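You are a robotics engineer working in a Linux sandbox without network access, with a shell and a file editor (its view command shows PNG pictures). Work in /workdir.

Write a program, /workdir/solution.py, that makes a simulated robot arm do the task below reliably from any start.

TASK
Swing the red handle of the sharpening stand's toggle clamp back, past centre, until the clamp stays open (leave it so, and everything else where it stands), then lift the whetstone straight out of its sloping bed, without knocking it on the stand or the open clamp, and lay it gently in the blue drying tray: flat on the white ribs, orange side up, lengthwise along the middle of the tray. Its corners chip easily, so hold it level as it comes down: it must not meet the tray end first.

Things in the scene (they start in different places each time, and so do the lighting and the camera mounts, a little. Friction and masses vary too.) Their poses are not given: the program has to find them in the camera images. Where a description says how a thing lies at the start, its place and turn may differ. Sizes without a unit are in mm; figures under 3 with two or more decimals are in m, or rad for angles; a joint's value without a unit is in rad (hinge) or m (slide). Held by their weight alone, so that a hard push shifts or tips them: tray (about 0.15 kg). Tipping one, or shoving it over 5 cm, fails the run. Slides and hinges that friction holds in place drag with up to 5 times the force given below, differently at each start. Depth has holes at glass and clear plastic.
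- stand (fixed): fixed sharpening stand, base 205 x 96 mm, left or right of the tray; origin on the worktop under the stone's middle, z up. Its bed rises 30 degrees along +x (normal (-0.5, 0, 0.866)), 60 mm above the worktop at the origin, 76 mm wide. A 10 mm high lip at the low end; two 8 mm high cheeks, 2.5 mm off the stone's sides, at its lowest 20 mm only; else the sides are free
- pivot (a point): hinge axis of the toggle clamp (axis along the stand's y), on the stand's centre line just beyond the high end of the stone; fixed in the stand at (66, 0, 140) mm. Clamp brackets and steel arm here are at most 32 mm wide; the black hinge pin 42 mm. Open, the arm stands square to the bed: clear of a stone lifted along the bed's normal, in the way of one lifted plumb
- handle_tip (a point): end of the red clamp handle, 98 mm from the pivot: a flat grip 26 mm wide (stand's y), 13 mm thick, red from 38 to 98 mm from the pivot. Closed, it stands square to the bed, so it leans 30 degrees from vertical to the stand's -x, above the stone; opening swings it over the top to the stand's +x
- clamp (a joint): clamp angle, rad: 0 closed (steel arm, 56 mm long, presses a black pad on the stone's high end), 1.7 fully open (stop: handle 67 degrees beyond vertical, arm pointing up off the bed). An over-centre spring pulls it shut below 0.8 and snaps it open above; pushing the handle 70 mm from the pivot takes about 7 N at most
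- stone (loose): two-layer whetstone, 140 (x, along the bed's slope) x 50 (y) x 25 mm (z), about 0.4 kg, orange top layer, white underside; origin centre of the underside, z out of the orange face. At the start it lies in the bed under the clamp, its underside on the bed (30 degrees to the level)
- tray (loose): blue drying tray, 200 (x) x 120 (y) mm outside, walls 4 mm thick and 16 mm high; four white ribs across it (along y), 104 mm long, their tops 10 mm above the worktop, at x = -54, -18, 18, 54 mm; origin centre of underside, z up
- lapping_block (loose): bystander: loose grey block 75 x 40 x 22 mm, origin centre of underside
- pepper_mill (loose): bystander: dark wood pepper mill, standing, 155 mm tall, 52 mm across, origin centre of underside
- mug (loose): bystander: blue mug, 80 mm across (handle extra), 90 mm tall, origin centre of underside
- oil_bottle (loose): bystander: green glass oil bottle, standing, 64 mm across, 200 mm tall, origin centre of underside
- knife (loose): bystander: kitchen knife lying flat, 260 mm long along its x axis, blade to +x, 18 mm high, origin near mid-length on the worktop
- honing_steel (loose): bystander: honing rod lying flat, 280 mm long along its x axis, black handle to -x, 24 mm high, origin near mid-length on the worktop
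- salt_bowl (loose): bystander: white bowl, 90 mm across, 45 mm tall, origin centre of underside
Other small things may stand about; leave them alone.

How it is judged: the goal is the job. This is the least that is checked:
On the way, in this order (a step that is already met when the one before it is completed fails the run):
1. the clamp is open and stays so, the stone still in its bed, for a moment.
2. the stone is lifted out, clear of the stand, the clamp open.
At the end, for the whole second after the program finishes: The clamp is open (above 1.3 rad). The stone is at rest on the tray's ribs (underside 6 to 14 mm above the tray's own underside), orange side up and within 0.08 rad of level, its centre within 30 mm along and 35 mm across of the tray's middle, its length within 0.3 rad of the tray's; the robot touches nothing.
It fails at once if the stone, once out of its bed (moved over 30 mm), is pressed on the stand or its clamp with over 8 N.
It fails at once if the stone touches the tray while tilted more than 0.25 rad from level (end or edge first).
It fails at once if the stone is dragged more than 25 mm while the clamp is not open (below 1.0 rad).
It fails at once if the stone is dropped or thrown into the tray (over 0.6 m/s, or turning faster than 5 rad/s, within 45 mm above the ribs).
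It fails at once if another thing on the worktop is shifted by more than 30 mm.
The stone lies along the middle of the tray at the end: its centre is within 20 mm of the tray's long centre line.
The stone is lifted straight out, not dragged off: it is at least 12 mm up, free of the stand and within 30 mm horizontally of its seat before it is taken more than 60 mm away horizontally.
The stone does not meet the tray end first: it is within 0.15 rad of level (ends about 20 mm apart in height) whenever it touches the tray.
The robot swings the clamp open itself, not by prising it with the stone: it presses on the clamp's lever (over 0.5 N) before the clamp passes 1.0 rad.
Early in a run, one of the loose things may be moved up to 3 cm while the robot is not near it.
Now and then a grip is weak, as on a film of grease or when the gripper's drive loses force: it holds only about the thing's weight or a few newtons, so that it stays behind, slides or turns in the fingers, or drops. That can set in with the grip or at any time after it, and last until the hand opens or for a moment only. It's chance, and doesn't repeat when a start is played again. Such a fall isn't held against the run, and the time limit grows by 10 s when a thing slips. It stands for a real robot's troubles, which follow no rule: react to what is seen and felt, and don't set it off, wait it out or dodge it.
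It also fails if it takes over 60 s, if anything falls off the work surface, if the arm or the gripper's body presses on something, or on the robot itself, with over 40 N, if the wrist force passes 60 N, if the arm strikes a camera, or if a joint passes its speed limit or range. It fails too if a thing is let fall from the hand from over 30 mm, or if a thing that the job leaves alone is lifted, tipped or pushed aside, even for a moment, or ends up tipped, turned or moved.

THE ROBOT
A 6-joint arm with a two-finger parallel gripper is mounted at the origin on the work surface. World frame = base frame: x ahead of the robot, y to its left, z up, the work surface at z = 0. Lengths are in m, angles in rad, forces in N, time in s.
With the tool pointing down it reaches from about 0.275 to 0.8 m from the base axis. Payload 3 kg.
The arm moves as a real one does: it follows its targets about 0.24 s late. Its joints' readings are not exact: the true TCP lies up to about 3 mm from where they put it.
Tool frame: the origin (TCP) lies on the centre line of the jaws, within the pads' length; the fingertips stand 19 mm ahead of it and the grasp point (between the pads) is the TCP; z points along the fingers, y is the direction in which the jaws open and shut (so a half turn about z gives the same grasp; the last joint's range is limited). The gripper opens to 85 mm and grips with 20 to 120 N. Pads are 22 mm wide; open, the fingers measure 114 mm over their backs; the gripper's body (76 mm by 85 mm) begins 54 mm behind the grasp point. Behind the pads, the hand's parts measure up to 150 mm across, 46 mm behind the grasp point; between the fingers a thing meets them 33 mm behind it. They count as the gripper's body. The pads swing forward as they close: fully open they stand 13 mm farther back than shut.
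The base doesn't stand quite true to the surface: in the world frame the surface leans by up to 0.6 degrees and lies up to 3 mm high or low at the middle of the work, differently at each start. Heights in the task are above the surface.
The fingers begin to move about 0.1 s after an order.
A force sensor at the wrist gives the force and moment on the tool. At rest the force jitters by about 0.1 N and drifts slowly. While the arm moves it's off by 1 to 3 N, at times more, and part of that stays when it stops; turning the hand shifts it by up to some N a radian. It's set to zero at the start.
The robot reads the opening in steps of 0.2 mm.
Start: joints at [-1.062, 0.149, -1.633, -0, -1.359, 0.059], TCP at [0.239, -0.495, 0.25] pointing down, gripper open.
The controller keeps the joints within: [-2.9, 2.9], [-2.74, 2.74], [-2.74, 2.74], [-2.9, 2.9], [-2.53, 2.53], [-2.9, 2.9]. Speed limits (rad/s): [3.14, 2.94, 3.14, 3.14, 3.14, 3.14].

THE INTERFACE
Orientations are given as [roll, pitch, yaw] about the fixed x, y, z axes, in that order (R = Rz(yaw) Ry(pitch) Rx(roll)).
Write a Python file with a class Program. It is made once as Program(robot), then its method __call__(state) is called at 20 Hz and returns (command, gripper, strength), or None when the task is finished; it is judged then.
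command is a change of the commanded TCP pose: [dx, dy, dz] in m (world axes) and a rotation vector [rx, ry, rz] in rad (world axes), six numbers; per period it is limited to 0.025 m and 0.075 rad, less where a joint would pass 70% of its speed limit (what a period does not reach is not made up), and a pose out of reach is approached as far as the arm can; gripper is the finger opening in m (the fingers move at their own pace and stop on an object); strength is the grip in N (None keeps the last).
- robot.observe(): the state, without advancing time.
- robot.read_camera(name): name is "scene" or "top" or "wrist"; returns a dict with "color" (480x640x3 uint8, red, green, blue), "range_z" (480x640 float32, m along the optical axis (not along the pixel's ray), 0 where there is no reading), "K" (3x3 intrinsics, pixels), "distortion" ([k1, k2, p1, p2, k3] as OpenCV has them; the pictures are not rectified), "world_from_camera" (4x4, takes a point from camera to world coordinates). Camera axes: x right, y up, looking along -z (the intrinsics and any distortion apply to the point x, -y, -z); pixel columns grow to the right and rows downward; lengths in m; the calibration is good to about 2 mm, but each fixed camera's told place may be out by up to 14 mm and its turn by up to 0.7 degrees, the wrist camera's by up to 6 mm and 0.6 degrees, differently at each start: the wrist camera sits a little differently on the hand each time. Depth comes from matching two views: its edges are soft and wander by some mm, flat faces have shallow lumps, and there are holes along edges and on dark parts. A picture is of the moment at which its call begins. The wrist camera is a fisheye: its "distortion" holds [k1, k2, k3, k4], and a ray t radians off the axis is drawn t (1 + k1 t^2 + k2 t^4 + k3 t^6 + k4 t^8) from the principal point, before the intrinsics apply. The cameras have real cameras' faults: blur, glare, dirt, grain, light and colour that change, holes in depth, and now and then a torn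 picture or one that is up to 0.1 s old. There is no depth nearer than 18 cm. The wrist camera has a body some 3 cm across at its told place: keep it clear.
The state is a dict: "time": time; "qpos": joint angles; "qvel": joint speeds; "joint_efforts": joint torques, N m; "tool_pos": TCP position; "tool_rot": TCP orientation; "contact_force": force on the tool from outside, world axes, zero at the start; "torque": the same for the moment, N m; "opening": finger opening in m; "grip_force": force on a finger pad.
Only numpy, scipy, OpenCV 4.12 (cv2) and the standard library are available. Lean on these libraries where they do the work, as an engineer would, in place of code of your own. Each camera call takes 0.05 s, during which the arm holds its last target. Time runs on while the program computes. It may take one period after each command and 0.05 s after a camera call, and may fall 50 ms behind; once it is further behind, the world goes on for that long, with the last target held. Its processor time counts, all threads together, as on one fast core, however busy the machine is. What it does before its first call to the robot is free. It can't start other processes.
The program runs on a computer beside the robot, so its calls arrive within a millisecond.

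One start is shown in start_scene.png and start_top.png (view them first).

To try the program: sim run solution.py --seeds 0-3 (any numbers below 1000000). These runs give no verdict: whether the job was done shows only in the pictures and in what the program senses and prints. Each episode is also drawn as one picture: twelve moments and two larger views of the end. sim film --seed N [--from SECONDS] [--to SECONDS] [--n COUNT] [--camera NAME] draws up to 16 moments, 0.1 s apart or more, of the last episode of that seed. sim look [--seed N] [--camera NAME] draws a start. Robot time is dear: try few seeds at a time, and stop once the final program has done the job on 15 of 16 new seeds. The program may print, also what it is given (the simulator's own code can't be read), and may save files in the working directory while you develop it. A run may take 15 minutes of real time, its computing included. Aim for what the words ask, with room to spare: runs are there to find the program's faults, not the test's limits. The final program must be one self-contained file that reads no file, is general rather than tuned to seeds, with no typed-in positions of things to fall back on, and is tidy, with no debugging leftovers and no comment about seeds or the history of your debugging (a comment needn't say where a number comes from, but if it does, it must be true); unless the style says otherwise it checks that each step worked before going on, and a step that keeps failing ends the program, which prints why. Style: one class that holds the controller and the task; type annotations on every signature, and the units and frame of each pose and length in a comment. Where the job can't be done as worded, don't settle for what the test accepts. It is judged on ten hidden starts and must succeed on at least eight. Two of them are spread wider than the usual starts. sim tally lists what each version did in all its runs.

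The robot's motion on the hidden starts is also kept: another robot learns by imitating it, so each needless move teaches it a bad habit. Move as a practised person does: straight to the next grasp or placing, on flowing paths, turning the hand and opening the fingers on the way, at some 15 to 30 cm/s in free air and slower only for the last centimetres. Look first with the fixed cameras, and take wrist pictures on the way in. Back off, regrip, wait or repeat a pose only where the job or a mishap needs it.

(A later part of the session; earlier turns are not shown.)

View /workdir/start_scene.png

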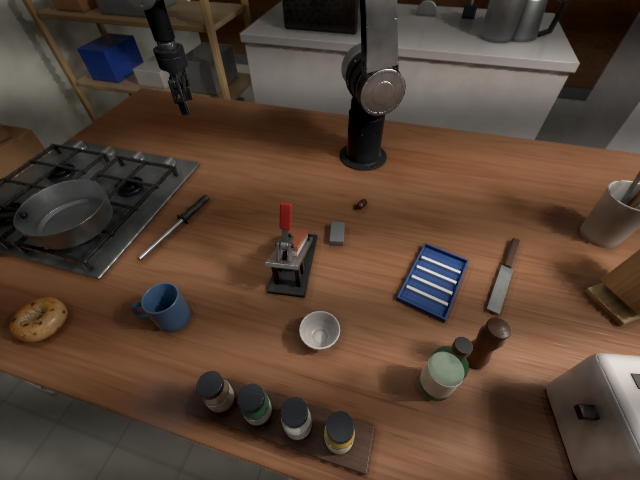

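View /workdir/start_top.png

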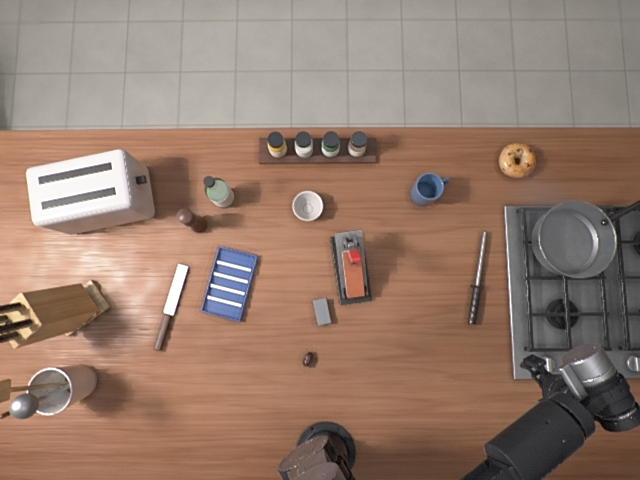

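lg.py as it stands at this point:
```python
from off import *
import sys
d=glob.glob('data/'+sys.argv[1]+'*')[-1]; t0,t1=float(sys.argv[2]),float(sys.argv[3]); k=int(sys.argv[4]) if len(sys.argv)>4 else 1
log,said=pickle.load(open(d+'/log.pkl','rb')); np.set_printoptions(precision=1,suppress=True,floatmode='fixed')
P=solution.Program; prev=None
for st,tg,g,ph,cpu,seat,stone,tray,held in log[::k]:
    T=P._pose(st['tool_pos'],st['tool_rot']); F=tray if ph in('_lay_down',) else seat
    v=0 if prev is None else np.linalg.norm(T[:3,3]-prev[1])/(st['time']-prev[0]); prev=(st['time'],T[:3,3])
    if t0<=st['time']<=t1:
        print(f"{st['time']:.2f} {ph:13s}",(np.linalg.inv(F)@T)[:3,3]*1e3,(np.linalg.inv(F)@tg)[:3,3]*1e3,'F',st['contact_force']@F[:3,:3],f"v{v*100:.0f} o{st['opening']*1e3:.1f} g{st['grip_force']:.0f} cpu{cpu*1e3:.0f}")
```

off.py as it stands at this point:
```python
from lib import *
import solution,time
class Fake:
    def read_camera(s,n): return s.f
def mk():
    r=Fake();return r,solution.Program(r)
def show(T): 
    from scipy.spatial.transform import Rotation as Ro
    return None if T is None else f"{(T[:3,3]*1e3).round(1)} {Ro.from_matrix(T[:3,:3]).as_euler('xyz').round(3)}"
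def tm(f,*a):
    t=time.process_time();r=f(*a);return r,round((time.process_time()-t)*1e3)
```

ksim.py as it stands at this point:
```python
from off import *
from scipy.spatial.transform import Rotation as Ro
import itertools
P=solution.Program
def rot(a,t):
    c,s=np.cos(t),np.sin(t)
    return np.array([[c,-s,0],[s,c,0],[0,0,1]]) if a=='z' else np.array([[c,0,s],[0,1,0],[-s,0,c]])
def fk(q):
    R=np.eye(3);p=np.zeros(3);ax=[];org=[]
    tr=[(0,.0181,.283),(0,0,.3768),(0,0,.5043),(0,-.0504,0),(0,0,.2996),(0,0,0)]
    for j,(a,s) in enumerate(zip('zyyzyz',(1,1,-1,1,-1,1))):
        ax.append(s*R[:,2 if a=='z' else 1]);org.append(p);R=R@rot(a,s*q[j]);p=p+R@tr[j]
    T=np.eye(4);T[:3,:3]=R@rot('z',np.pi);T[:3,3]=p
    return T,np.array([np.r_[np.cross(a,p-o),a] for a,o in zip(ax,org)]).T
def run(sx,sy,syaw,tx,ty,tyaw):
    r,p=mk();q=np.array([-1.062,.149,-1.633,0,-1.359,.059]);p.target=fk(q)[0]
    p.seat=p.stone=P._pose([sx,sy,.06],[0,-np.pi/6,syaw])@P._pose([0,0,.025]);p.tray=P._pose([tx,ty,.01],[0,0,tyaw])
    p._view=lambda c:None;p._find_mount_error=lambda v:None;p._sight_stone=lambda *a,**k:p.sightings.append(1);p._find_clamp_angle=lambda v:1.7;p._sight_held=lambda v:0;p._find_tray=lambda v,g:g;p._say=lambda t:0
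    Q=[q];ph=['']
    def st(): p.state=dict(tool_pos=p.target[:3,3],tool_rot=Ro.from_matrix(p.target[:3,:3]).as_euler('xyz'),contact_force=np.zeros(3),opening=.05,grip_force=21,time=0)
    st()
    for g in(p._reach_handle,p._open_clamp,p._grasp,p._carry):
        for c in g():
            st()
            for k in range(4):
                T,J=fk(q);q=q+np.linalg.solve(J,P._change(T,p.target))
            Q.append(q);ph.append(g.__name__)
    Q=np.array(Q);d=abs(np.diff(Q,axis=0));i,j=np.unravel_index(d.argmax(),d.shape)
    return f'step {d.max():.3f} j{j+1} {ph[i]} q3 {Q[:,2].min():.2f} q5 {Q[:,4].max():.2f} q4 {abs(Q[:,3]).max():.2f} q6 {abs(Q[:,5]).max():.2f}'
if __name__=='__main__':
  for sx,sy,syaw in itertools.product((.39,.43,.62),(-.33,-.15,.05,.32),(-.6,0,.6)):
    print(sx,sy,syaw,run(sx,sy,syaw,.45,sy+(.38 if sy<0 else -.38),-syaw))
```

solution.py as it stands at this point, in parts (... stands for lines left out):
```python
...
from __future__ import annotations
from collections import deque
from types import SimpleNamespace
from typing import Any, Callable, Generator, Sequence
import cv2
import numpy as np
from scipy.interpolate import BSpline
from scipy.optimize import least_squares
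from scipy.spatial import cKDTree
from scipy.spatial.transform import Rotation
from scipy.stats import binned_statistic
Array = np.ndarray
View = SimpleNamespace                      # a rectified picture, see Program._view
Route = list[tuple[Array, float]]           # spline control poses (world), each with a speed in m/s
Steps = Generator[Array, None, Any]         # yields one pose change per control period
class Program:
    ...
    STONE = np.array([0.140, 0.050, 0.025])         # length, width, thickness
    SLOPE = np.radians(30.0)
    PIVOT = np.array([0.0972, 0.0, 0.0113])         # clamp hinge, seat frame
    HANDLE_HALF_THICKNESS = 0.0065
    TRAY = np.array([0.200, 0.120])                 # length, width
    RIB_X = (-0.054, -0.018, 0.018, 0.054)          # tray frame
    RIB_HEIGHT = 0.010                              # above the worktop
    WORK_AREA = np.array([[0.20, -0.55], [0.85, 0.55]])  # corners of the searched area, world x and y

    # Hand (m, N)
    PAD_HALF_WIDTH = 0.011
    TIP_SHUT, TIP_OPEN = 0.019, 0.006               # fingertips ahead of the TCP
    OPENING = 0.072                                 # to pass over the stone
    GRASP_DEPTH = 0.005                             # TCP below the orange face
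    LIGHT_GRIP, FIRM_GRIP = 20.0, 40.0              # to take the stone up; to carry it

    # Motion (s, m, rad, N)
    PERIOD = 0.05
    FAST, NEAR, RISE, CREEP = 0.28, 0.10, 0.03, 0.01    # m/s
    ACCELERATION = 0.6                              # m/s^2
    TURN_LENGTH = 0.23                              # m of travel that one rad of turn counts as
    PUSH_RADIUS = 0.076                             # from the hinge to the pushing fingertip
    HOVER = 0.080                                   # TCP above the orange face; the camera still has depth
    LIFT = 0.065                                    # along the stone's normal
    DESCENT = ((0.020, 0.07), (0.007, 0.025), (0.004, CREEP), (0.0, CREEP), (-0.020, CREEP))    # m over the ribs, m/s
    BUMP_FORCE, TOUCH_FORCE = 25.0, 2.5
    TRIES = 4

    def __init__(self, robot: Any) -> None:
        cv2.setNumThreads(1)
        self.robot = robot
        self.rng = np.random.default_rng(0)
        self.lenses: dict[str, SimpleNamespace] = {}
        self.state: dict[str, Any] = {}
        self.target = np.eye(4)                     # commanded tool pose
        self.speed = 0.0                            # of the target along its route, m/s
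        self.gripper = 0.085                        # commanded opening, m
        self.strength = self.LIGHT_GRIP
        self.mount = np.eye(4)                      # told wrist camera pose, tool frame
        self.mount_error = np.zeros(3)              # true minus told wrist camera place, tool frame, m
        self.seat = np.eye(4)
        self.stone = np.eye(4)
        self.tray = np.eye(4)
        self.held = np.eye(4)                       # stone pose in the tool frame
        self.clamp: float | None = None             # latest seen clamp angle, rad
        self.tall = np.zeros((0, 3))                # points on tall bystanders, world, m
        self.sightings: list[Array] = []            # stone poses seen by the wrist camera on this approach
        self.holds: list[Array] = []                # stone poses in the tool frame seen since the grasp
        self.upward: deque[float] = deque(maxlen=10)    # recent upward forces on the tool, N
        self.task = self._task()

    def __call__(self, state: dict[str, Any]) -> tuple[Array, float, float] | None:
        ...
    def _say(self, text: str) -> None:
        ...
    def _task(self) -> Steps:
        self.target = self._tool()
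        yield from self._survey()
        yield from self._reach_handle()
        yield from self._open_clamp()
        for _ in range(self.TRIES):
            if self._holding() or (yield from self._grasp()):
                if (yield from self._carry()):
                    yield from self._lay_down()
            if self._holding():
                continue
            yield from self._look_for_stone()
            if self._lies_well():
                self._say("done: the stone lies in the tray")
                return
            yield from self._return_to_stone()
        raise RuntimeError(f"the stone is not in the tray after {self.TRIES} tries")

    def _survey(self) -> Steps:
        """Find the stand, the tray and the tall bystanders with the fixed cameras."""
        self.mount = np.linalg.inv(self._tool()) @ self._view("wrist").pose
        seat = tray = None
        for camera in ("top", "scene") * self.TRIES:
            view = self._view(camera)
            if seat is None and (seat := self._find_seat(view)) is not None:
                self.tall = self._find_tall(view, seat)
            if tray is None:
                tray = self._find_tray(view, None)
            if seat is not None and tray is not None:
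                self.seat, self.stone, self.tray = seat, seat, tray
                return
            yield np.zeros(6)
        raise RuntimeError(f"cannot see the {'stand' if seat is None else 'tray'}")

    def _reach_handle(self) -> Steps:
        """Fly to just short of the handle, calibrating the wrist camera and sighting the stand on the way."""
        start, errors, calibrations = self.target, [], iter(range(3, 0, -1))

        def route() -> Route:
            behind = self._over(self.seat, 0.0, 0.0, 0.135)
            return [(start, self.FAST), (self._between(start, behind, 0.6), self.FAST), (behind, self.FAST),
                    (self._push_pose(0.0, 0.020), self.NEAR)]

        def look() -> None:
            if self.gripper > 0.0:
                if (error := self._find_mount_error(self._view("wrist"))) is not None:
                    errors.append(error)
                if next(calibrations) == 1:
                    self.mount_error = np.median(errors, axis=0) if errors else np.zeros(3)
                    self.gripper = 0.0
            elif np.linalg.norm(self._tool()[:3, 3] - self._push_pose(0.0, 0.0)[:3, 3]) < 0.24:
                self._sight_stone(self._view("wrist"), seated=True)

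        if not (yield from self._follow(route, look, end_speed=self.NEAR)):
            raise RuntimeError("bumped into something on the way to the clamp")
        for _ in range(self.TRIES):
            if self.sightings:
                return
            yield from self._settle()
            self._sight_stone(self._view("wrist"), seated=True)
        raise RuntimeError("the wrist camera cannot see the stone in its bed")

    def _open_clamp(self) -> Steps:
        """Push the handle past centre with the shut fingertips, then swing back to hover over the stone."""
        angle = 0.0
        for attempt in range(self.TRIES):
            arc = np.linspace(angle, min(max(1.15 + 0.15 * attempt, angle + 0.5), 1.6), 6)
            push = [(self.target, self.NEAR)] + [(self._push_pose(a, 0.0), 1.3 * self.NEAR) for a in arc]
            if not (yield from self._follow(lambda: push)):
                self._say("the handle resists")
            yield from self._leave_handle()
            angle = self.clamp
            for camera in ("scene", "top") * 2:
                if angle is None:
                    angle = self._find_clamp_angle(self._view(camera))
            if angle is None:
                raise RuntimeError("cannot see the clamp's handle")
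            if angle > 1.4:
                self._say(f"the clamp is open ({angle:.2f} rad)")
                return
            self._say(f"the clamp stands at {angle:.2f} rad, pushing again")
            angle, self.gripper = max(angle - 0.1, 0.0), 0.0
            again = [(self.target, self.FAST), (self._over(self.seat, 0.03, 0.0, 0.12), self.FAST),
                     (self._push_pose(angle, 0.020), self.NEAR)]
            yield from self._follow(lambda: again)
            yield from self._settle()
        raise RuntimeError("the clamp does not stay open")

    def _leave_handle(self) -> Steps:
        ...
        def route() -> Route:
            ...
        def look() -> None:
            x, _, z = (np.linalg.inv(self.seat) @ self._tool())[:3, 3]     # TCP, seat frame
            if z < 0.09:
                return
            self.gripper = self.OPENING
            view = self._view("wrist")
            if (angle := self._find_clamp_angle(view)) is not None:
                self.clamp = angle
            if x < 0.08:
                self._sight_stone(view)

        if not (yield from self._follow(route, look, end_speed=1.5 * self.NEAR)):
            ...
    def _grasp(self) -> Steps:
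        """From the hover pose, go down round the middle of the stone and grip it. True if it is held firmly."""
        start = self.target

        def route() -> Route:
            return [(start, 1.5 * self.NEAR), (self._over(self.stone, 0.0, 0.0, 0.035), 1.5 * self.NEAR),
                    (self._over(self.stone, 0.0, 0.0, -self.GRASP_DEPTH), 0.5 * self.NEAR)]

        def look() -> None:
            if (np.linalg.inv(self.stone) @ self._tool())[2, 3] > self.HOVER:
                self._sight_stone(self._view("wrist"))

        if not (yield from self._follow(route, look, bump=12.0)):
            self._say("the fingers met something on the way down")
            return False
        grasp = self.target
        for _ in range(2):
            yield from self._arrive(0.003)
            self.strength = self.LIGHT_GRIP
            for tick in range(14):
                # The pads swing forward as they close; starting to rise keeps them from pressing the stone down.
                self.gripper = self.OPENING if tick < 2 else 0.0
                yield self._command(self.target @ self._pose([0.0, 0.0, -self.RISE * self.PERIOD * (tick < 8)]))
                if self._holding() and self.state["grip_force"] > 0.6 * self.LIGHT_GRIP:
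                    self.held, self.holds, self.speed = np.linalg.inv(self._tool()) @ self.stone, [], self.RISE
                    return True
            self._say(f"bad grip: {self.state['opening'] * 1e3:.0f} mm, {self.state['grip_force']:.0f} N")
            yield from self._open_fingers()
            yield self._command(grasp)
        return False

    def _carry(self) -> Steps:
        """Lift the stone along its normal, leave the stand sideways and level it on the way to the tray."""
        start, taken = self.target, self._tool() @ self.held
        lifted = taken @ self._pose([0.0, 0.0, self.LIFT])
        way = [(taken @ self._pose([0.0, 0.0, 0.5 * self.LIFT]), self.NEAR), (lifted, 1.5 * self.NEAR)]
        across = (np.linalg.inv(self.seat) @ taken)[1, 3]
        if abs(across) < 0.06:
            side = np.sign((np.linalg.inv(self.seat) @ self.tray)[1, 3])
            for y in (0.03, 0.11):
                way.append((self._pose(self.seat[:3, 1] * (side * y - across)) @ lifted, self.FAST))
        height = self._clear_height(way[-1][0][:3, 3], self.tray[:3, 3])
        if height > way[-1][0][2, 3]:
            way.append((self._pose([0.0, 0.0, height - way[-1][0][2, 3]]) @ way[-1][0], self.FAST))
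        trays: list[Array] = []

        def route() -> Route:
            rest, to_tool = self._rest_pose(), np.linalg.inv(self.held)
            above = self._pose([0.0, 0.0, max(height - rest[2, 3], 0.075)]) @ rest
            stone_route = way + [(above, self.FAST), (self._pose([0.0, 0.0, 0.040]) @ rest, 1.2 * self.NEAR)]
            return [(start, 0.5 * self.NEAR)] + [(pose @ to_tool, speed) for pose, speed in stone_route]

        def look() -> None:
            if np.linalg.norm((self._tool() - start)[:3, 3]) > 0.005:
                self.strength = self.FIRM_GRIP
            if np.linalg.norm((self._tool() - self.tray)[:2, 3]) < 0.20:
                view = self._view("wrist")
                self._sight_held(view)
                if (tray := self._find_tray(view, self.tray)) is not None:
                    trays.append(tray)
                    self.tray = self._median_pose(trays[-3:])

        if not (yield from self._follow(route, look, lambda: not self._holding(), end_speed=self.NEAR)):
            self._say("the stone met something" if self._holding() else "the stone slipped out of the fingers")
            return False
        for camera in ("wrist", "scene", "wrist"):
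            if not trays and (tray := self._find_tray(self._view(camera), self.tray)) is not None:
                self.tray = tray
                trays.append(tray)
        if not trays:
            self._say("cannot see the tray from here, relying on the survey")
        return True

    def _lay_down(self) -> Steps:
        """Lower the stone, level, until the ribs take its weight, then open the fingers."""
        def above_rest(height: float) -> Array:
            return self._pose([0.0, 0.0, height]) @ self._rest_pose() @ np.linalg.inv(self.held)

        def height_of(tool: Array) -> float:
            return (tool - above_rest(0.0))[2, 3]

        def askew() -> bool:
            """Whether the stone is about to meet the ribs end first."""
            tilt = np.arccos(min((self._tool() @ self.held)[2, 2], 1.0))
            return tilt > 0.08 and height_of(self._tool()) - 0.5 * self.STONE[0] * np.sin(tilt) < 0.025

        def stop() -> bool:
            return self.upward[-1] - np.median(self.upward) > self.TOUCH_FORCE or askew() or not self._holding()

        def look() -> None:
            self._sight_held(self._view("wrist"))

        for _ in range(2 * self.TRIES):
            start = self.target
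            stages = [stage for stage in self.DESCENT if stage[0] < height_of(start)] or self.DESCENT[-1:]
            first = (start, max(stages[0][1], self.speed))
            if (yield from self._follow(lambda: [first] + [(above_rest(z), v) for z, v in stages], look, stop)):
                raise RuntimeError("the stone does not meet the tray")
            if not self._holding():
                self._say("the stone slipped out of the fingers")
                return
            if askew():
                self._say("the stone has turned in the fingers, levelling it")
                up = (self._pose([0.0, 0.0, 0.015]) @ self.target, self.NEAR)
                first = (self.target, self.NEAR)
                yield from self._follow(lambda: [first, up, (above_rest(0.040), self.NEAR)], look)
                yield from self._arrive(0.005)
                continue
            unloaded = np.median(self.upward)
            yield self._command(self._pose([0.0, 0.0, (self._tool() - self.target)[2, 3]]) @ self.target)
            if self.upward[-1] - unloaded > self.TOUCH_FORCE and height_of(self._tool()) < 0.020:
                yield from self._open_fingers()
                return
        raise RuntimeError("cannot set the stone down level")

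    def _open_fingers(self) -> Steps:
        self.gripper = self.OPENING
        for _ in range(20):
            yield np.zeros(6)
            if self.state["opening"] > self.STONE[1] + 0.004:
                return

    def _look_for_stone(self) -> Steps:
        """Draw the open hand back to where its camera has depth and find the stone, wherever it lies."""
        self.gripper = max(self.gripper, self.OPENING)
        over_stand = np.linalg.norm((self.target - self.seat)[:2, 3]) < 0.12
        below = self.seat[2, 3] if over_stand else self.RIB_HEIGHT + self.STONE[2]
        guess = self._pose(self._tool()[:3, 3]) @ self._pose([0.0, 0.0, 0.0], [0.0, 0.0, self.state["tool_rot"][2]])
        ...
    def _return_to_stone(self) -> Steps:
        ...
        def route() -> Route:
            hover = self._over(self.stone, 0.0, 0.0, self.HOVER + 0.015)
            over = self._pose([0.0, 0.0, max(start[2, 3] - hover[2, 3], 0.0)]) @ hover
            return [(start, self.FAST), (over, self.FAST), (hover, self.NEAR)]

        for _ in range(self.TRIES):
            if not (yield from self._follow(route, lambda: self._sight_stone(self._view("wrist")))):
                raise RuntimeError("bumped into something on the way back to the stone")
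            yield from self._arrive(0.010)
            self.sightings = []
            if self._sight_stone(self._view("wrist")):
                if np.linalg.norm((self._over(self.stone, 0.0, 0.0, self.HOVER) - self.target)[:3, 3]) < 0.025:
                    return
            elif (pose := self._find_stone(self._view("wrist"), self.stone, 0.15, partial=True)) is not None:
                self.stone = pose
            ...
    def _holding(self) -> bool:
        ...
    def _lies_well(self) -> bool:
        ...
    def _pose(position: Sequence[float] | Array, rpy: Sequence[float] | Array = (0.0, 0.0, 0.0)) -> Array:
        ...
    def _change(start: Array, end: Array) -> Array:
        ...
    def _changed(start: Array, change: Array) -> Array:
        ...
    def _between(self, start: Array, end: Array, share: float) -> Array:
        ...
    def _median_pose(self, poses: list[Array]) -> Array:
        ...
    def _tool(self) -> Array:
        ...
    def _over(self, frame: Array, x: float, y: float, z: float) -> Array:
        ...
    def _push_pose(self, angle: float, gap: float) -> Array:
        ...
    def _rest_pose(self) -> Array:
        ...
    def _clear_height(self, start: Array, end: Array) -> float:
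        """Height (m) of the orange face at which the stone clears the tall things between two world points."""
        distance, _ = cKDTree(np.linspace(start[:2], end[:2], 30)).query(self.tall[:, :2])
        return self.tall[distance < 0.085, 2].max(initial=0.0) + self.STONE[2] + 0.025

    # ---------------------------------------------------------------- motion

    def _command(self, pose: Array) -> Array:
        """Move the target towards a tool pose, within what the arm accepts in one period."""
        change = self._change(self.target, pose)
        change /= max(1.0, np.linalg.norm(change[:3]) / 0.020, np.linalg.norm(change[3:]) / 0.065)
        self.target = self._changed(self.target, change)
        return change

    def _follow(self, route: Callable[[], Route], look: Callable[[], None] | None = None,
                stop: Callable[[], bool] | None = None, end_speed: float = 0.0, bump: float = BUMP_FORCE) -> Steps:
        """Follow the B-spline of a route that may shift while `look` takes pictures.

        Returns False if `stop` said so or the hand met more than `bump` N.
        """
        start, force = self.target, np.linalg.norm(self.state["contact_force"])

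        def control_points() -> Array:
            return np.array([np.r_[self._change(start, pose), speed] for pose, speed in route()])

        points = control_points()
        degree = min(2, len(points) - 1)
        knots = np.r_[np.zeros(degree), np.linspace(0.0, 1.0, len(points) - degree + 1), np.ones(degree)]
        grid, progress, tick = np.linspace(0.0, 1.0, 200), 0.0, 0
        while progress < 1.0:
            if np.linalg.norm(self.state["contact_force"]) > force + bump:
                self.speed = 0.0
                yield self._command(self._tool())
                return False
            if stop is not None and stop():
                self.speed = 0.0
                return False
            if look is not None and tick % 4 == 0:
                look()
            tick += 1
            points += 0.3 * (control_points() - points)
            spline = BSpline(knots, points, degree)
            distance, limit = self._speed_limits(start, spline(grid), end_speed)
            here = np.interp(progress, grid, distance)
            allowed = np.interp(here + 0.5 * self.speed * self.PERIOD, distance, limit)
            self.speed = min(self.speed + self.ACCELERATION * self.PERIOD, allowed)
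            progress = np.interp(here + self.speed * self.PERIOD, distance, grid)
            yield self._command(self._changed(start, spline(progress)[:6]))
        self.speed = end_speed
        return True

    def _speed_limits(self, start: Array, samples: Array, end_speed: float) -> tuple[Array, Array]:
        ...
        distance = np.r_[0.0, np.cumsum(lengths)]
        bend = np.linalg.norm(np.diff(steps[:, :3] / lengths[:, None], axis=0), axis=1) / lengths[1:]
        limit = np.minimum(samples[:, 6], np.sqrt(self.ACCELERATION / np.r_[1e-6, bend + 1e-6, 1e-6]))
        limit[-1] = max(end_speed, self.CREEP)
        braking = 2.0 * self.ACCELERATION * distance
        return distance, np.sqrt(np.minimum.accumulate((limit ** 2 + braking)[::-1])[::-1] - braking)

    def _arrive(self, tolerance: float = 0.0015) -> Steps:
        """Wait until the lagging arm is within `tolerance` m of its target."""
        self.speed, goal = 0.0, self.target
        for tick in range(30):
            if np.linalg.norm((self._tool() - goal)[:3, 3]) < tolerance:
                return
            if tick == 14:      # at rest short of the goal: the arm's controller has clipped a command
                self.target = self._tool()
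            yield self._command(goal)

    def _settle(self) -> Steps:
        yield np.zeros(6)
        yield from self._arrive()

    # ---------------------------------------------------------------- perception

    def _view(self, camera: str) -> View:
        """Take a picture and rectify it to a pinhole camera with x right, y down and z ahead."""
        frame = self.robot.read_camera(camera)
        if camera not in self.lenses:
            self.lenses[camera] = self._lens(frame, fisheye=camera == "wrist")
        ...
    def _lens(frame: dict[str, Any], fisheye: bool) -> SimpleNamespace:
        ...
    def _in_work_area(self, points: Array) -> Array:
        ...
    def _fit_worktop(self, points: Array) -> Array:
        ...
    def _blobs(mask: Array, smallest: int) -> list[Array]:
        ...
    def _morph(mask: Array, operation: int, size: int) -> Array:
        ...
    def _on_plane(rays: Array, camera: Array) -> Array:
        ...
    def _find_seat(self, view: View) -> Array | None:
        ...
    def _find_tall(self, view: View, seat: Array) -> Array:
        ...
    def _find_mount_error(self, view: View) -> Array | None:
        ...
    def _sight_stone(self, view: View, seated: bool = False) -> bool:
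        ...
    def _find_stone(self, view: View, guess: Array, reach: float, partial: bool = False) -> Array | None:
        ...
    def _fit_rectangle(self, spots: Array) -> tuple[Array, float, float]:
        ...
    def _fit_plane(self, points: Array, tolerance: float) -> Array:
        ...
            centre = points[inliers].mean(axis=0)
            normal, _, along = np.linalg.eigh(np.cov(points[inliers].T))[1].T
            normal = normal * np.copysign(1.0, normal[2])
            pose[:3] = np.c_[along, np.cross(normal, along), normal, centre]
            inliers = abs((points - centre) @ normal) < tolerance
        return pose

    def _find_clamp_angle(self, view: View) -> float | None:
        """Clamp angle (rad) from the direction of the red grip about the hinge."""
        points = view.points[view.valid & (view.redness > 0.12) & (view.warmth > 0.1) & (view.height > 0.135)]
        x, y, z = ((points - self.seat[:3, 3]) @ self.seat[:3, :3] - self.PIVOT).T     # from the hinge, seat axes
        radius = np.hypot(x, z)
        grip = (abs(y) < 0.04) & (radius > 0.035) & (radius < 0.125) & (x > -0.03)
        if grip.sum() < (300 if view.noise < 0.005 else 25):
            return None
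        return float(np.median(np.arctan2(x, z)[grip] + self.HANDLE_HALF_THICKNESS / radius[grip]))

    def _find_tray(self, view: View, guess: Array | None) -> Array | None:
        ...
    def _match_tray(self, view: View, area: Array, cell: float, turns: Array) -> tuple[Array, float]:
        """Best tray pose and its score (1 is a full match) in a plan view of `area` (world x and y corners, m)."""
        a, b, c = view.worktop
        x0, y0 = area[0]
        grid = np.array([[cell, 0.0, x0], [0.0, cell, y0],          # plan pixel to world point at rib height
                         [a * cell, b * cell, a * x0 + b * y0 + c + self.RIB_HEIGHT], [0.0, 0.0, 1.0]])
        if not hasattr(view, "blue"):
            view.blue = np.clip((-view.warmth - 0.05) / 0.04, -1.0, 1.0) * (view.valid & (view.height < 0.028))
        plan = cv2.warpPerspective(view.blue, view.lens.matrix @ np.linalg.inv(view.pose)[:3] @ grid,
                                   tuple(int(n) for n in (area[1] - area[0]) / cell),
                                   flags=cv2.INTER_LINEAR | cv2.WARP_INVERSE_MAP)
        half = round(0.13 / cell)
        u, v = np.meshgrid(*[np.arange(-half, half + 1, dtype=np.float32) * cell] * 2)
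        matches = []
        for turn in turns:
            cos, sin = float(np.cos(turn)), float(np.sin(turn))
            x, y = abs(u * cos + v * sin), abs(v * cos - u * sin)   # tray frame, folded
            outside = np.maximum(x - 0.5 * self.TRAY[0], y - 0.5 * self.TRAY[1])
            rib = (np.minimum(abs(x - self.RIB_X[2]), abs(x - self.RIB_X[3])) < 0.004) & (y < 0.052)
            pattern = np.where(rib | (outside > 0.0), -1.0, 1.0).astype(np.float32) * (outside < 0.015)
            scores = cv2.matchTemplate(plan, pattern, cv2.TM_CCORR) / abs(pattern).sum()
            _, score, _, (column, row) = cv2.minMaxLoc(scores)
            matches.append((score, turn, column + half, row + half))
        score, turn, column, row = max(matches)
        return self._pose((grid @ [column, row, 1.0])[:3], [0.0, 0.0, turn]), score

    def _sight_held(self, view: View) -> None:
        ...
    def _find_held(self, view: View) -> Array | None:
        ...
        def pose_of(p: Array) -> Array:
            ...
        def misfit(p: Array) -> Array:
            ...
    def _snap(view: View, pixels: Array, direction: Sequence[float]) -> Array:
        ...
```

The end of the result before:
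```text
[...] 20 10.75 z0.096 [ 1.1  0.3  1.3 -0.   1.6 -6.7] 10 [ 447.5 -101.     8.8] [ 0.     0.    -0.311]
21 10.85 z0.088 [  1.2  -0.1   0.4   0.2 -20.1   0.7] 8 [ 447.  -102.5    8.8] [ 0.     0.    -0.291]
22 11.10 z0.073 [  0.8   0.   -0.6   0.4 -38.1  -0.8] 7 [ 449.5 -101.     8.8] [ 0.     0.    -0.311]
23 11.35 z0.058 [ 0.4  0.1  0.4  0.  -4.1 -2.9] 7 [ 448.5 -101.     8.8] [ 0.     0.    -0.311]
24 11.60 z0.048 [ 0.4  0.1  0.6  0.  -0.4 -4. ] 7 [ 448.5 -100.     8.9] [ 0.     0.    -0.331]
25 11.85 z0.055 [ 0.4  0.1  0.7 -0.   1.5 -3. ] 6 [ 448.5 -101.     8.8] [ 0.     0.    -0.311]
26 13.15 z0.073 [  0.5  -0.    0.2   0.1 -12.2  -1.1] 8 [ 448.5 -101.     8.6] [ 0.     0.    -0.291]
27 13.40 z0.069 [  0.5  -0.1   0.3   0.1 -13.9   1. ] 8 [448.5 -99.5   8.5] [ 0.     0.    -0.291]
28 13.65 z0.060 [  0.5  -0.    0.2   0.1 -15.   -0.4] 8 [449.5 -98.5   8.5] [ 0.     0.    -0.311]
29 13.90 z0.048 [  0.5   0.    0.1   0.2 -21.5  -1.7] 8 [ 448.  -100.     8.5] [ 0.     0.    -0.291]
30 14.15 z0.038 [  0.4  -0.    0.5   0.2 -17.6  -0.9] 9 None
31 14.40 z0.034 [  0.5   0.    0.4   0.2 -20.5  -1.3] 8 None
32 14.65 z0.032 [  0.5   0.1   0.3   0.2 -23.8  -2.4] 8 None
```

```bash
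cd /workdir; python3 lg.py r_535 7.2 14 | awk '/_grasp/' | awk '{print}' | grep -E "F \[ *-?[0-9.]+ +-?[0-9.]+ +-?([3-9]|1[0-9])\." ; python3 - <<'E'
s=open('solution.py').read()
def rep(a,b):
    global s
    assert s.count(a)==1,a
    s=s.replace(a,b)
def between(a,b,new):
    global s
    i=s.index(a); j=s.index(b,i) if b else len(s); s=s[:i]+new+s[j:]
rep("    # Hand (m, N)\n",'''    # Arm: each joint's axis and the link that follows it (m), in its own frame; fitted to joint and TCP readings
    AXES = np.array([[0, 0, 1], [0, 1, 0], [0, -1, 0], [0, 0, 1], [0, -1, 0], [0, 0, 1]], float)
    LINKS = np.array([[0, 0.0181, 0.283], [0, 0, 0.3768], [0, 0, 0.5043], [0, -0.0504, 0], [0, 0, 0.2996], [0, 0, 0]])
    JOINT_RANGE = np.array([2.9, 2.74, 2.74, 2.9, 2.53, 2.9]) - 0.01
    JOINT_STEP = 0.085                              # rad per period; the controller clips at about 0.1

    # Hand (m, N)
''')
rep("        self.speed = 0.0                            # of","        self.joints = np.zeros(6)                   # joint angles of the target, rad\n        self.speed = 0.0                            # of")
rep("        self.target = self._tool()\n        yield from self._survey()","        self.target, self.joints = self._tool(), np.array(self.state[\"qpos\"])\n        yield from self._survey()")
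between("    def _command(","    def _follow(",'''    def _kinematics(self, joints: Array) -> tuple[Array, Array]:
        """Tool pose and 6x6 Jacobian (world axes; m and rad per rad) at joint angles in rad."""
        turn, place, axes, origins = np.eye(3), np.zeros(3), [], []
        for axis, link, own in zip(self.AXES, self.LINKS, Rotation.from_rotvec(self.AXES * joints[:, None]).as_matrix()):
            axes.append(turn @ axis)
            origins.append(place)
            turn = turn @ own
            place = place + turn @ link
        pose = np.eye(4)
        pose[:3] = np.c_[turn * [-1.0, -1.0, 1.0], place]
        return pose, np.c_[np.cross(axes, place - origins), axes].T

    def _command(self, pose: Array) -> Array:
        """Step the target towards a tool pose. The controller drops what it cannot do, so never ask for more."""
        reached, jacobian = self._kinematics(self.joints)
        change = self._change(reached, pose)
        step = np.linalg.lstsq(jacobian, change, rcond=1e-3)[0]
        step /= max(1.0, np.linalg.norm(change[:3]) / 0.020, np.linalg.norm(change[3:]) / 0.065,
                    abs(step).max() / self.JOINT_STEP)
        self.joints = np.clip(self.joints + step, -self.JOINT_RANGE, self.JOINT_RANGE)
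        before, self.target = self.target, self._kinematics(self.joints)[0]
        return self._change(before, self.target)

''')
rep("""            yield self._command(self._changed(start, spline(progress)[:6]))
""","""            pose = self._changed(start, spline(progress)[:6])
            yield self._command(pose)
            for _ in range(10):
                if np.linalg.norm(self._change(self.target, pose) * [1, 1, 1, 0.2, 0.2, 0.2]) < 0.003:
                    break
                self.speed *= 0.7       # a joint is at its pace: let the target catch up
                yield self._command(pose)
""")
between("    def _arrive(","    # ---------------------------------------------------------------- perception",'''    def _arrive(self, tolerance: float) -> Steps:
        """Wait until the lagging arm is within `tolerance` m of its target."""
        self.speed, goal = 0.0, self.target
        for tick in range(30):
            if np.linalg.norm((self._tool() - goal)[:3, 3]) < tolerance:
                return
            if tick == 14:      # at rest short of the goal: start again from where the arm is
                self.target, self.joints = self._tool(), np.array(self.state["qpos"])
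            yield self._command(goal)

''')
s=s.replace("yield from self._settle()","yield from self._arrive(0.003)")
rep("""            yield from self._arrive(0.003)
            self._sight_stone(self._view("wrist"), seated=True)
""","""            yield np.zeros(6)
            self._sight_stone(self._view("wrist"), seated=True)
""")
rep("start, errors, calibrations = self.target, [], iter(range(3, 0, -1))","start, errors = self.target, []")
rep("""                if (error := self._find_mount_error(self._view("wrist"))) is not None:
                    errors.append(error)
                if next(calibrations) == 1:
                    self.mount_error = np.median(errors, axis=0) if errors else np.zeros(3)
                    self.gripper = 0.0
""","""                errors.append(self._find_mount_error(self._view("wrist")))
                if len(errors) == 3:
                    self.gripper = 0.0
                    if found := [error for error in errors if error is not None]:
                        self.mount_error = np.median(found, axis=0)
""")
# grasp place
rep("""(self._over(self.stone, 0.0, 0.0, 0.035), 1.5 * self.NEAR),
                    (self._over(self.stone, 0.0, 0.0, -self.GRASP_DEPTH)""","""(self._over(self.stone, self.grasp_x, 0.0, 0.035), 1.5 * self.NEAR),
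                    (self._over(self.stone, self.grasp_x, 0.0, -self.GRASP_DEPTH)""")
rep("        self.clamp: float","        self.grasp_x = 0.0                          # where to grip along the stone, stone frame, m\n        self.clamp: float")
rep("go down round the middle of the stone","go down round the stone")
rep("""            if self._sight_stone(self._view("wrist")):
                if np.linalg.norm((self._over(self.stone, 0.0, 0.0, self.HOVER) - self.target)[:3, 3]) < 0.025:
                    return
            elif (pose := self._find_stone(self._view("wrist"), self.stone, 0.15, partial=True)) is not None:
""","""            view = self._view("wrist")
            if self._sight_stone(view):
                if np.linalg.norm((self._over(self.stone, 0.0, 0.0, self.HOVER) - self.target)[:3, 3]) < 0.025:
                    self.grasp_x = self._find_finger_room(view)
                    return
            elif (pose := self._find_stone(view, self.stone, 0.15, partial=True)) is not None:
""")
rep("    def _find_clamp_angle(",'''    def _find_finger_room(self, view: View) -> float:
        """Place along the stone (m, stone frame), as near its middle as may be, with room for the fingers."""
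        x, y, z = ((view.points[view.valid] - self.stone[:3, 3]) @ self.stone[:3, :3]).T
        beside = x[(abs(y) > 0.031) & (abs(y) < 0.055) & (z > -0.019)]
        return min((0.0, 0.015, -0.015, 0.03, -0.03),
                   key=lambda place: np.count_nonzero(abs(beside - place) < self.PAD_HALF_WIDTH + 0.005) // 50)

    def _find_clamp_angle(''')
between("        across = (np.linalg.inv(self.seat) @ taken)","        if height > way","""        across, tray_y = ((np.linalg.inv(self.seat) @ pose)[1, 3] for pose in (taken, self.tray))  # seat frame
        if abs(across) < 0.06:
            for y in np.copysign([0.03, 0.11], tray_y):
                way.append((self._pose(self.seat[:3, 1] * (y - across)) @ lifted, self.FAST))
        height = self._clear_height(way[-1][0][:3, 3], self.tray[:3, 3])
        if abs(across) >= 0.06 and across * tray_y < 0.0:
            height = self.OVER_CLAMP
""")
rep("    BUMP_FORCE, TOUCH","    OVER_CLAMP = 0.26                               # height of the orange face for crossing the stand\n    BUMP_FORCE, TOUCH")
between("""        for camera in ("wrist", "scene", "wrist"):""","    def _lay_down","""        for _ in range(2 * self.TRIES):
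            if trays:
                return True
            yield np.zeros(6)
            look()
        raise RuntimeError("the wrist camera cannot see the tray")

""")
rep("""        if not hasattr(view, "blue"):
            view.blue = np.clip((-view.warmth - 0.05) / 0.04, -1.0, 1.0) * (view.valid & (view.height < 0.028))
""","""        blue = np.clip((-view.warmth - 0.05) / 0.04, -1.0, 1.0) * (view.valid & (view.height < 0.028))
""")
rep("cv2.warpPerspective(view.blue,","cv2.warpPerspective(blue,")
open('solution.py','w').write(s)
E
sed -i 's/p.target=fk(q)\[0\]/p.target=fk(q)[0];p.joints=q.copy()/; s/p._find_tray=lambda v,g:g/p._find_tray=lambda v,g:g/; s/contact_force=np.zeros(3)/contact_force=np.zeros(3),qpos=p.joints/' ksim.py
sed -i "s/    return f'step/    return f'n {len(Q)} err {abs(p.joints-q).max():.4f} step/" ksim.py
OMP_NUM_THREADS=1 python3 ksim.py | sort -k9 | tail -12
cat > mg.py <<'E'
from off import *
import sys
# margins of the colour tests
for d in sorted(glob.glob('data/'+sys.argv[1]+'*')):
    r,p=mk(); ps=load(d); o=d[5:16]; sc=[]; n={}
    for q in ps:
        r.f=q[3];p.state=q[2];p.__dict__.update(q[4])
        if q[1]=='top' and q[0]=='_survey':
            v=p._view('top'); s=p._find_seat(v); t=p._find_tray(v,None)
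            m=v.valid&(v.height>.18)&(v.height<.24)&(np.hypot(v.points[...,0]-s[0,3],v.points[...,1]-s[1,3])<.07)
            o+=f" red {np.median(v.redness[m]):.2f} n{(v.redness[m]>.12).sum()} tray {p._match_tray(v,t[:2,3]+[[-.14],[.14]],.002,[np.arctan2(t[1,0],t[0,0])])[1]:.2f} blue {-np.median(v.warmth[np.hypot(v.points[...,0]-t[0,3],v.points[...,1]-t[1,3])<.05]):.2f} seaterr {(p._change(s,ps[-1][4]['seat'])*1e3)[[0,1,5]].round()}"
        elif q[1]=='wrist':
            v=p._view('wrist'); k=q[0][1:5]
            if q[0]=='_carry': t=p.tray; sc.append(round(p._match_tray(v,t[:2,3]+[[-.18],[.18]],.0025,[np.arctan2(t[1,0],t[0,0])])[1],2))
            elif q[0] in('_reach_handle','_open_clamp','_grasp','_look_for_stone'):
                n[k]=n.get(k,'')+('x' if p._find_stone(v,p.stone if k!='look' else p.tray,.11,k=='reac') is not None else '.')
                if k=='open': n['cl']=n.get('cl','')+('x' if p._find_clamp_angle(v) else '.')
                if k=='gras': n['warm']=round(float(np.median(v.warmth[v.valid&(np.linalg.norm(v.points-p.stone[:3,3],axis=-1)<.02)])),2)
    print(o,sc,*n.values())
E
OMP_NUM_THREADS=1 python3 mg.py r_
```

```text
7.65 _grasp        [-0.7  0.2 -3.8] [-1.4  0.6  6.4] F [-0.8 -9.8  4.4] v1 o51.5 g2 cpu0
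0.39 -0.33 0.6 n 183 err 0.0000 step 0.085 j6 _carry q3 -2.38 q5 -0.91 q4 0.61 q6 1.91
0.39 -0.33 0 n 158 err 0.0000 step 0.085 j6 _carry q3 -2.43 q5 -0.71 q4 0.65 q6 1.36
0.43 0.32 -0.6 n 208 err 0.0000 step 0.085 j6 _carry q3 -2.45 q5 -0.89 q4 0.65 q6 1.99
0.39 0.32 -0.6 n 210 err 0.0000 step 0.085 j6 _carry q3 -2.49 q5 -0.90 q4 0.64 q6 2.05
0.43 -0.15 0.6 n 189 err 0.0000 step 0.085 j6 _carry q3 -2.51 q5 -0.84 q4 0.67 q6 1.65
0.43 -0.15 0 n 163 err 0.0000 step 0.085 j6 _carry q3 -2.58 q5 -0.50 q4 0.44 q6 0.76
0.39 -0.15 0.6 n 191 err 0.0000 step 0.085 j6 _carry q3 -2.59 q5 -0.87 q4 0.66 q6 1.70
0.43 0.05 0 n 174 err 0.0000 step 0.085 j6 _carry q3 -2.63 q5 -0.42 q4 0.36 q6 0.58
0.39 -0.15 0 n 165 err 0.0000 step 0.085 j6 _carry q3 -2.67 q5 -0.55 q4 0.45 q6 0.81
0.43 0.05 -0.6 n 192 err 0.0000 step 0.085 j6 _carry q3 -2.67 q5 -0.71 q4 0.75 q6 1.65
0.39 0.05 0 n 175 err 0.0000 step 0.085 j6 _carry q3 -2.73 q5 -0.50 q4 0.35 q6 0.61
0.39 0.05 -0.6 n 714 err 0.0000 step 0.085 j6 _carry q3 -2.73 q5 -0.77 q4 0.72 q6 1.67
Traceback (most recent call last):
  File "/workdir/mg.py", line 10, in <module>
    m=v.valid&(v.height>.18)&(v.height<.24)&(np.hypot(v.points[...,0]-s[0,3],v.points[...,1]-s[1,3])<.07)
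                                                                      ~^^^^^
TypeError: 'NoneType' object is not subscriptable
```

```bash
cd /workdir; python3 - <<'E'
s=open('solution.py').read()
a=s.index("            yield self._command(pose)\n            for _ in range(10):"); b=s.index("        self.speed = end_speed")
s=s[:a]+"""            yield self._command(pose)
            while self.held_back:       # a joint is at its pace: let the target catch up
                self.speed *= 0.8
                yield self._command(pose)
"""+s[b:]
old=s[s.index("        step /= max(1.0"):s.index("        before, self.target =")]
s=s.replace(old,"""        excess = max(1.0, np.linalg.norm(change[:3]) / 0.020, np.linalg.norm(change[3:]) / 0.065,
                     abs(step).max() / self.JOINT_STEP)
        wanted = self.joints + step / excess
        self.joints = np.clip(wanted, -self.JOINT_RANGE, self.JOINT_RANGE)
        self.held_back = excess > 1.5 and np.array_equal(wanted, self.joints)
""")
s=s.replace("""            while self.held_back:       # a joint is at its pace: let the target catch up
                self.speed *= 0.8
""","""            if self.held_back:          # a joint is at its pace: slow down and let the target catch up
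                self.speed *= 0.7
""")
s=s.replace("        self.speed = 0.0                            # of","        self.held_back = False                      # the last command was cut short by a joint's pace\n        self.speed = 0.0                            # of")
open('solution.py','w').write(s)
E
OMP_NUM_THREADS=1 python3 ksim.py | sort -k4 | tail -3;  OMP_NUM_THREADS=1 python3 ksim.py | sort -n -k5 | tail -3
python3 -c "
from off import *
ims=[]
for d in sorted(glob.glob('data/r_*')):
    r,p=mk()
    for q in load(d)[:4]:
        if q[1]=='top':
            r.f=q[3];p.state=q[2];v=p._view('top');s=q and load(d)[-1][4]['seat']
            m=v.valid&(v.height>.16)&(v.height<.25)&(np.hypot(v.points[...,0]-s[0,3],v.points[...,1]-s[1,3])<.09)
            print(d,show(p._find_seat(v)),m.sum(),np.percentile(v.redness[m],[10,50,90]),np.percentile(v.warmth[m],[10,50,90]))
            y,x=np.argwhere(m).mean(0).astype(int)
            ims+=[cv2.resize(a[y-50:y+50,x-50:x+50],None,fx=4,fy=4,interpolation=0) for a in(q[3]['color'][...,::-1],hview(q[3]))]
sheet(ims,4)"
```

View /workdir/pics/m.png

```text
0.62 0.32 -0.6 n 206 err 0.0000 step 0.085 j6 _carry q3 -2.24 q5 -0.82 q4 0.65 q6 1.72
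0.43 0.32 -0.6 n 207 err 0.0000 step 0.085 j6 _carry q3 -2.45 q5 -0.89 q4 0.65 q6 1.99
0.39 0.32 -0.6 n 208 err 0.0000 step 0.085 j6 _carry q3 -2.49 q5 -0.90 q4 0.64 q6 2.05
0.62 0.32 -0.6 n 206 err 0.0000 step 0.085 j6 _carry q3 -2.24 q5 -0.82 q4 0.65 q6 1.72
0.43 0.32 -0.6 n 207 err 0.0000 step 0.085 j6 _carry q3 -2.45 q5 -0.89 q4 0.65 q6 1.99
0.39 0.32 -0.6 n 208 err 0.0000 step 0.085 j6 _carry q3 -2.49 q5 -0.90 q4 0.64 q6 2.05
data/r_439_249_15869 None 150 [0.0357 0.0813 0.1163] [0.0381 0.0662 0.0931]
data/r_521_-231_15837 [ 535.9 -217.    81.7] [ 0.    -0.524  0.193] 133 [0.1126 0.2038 0.268 ] [0.1384 0.2124 0.2518]
data/r_535_152_15834 [540.1 150.3  81.7] [ 0.    -0.524 -0.301] 128 [0.1419 0.2704 0.3357] [0.1299 0.2769 0.3426]
```

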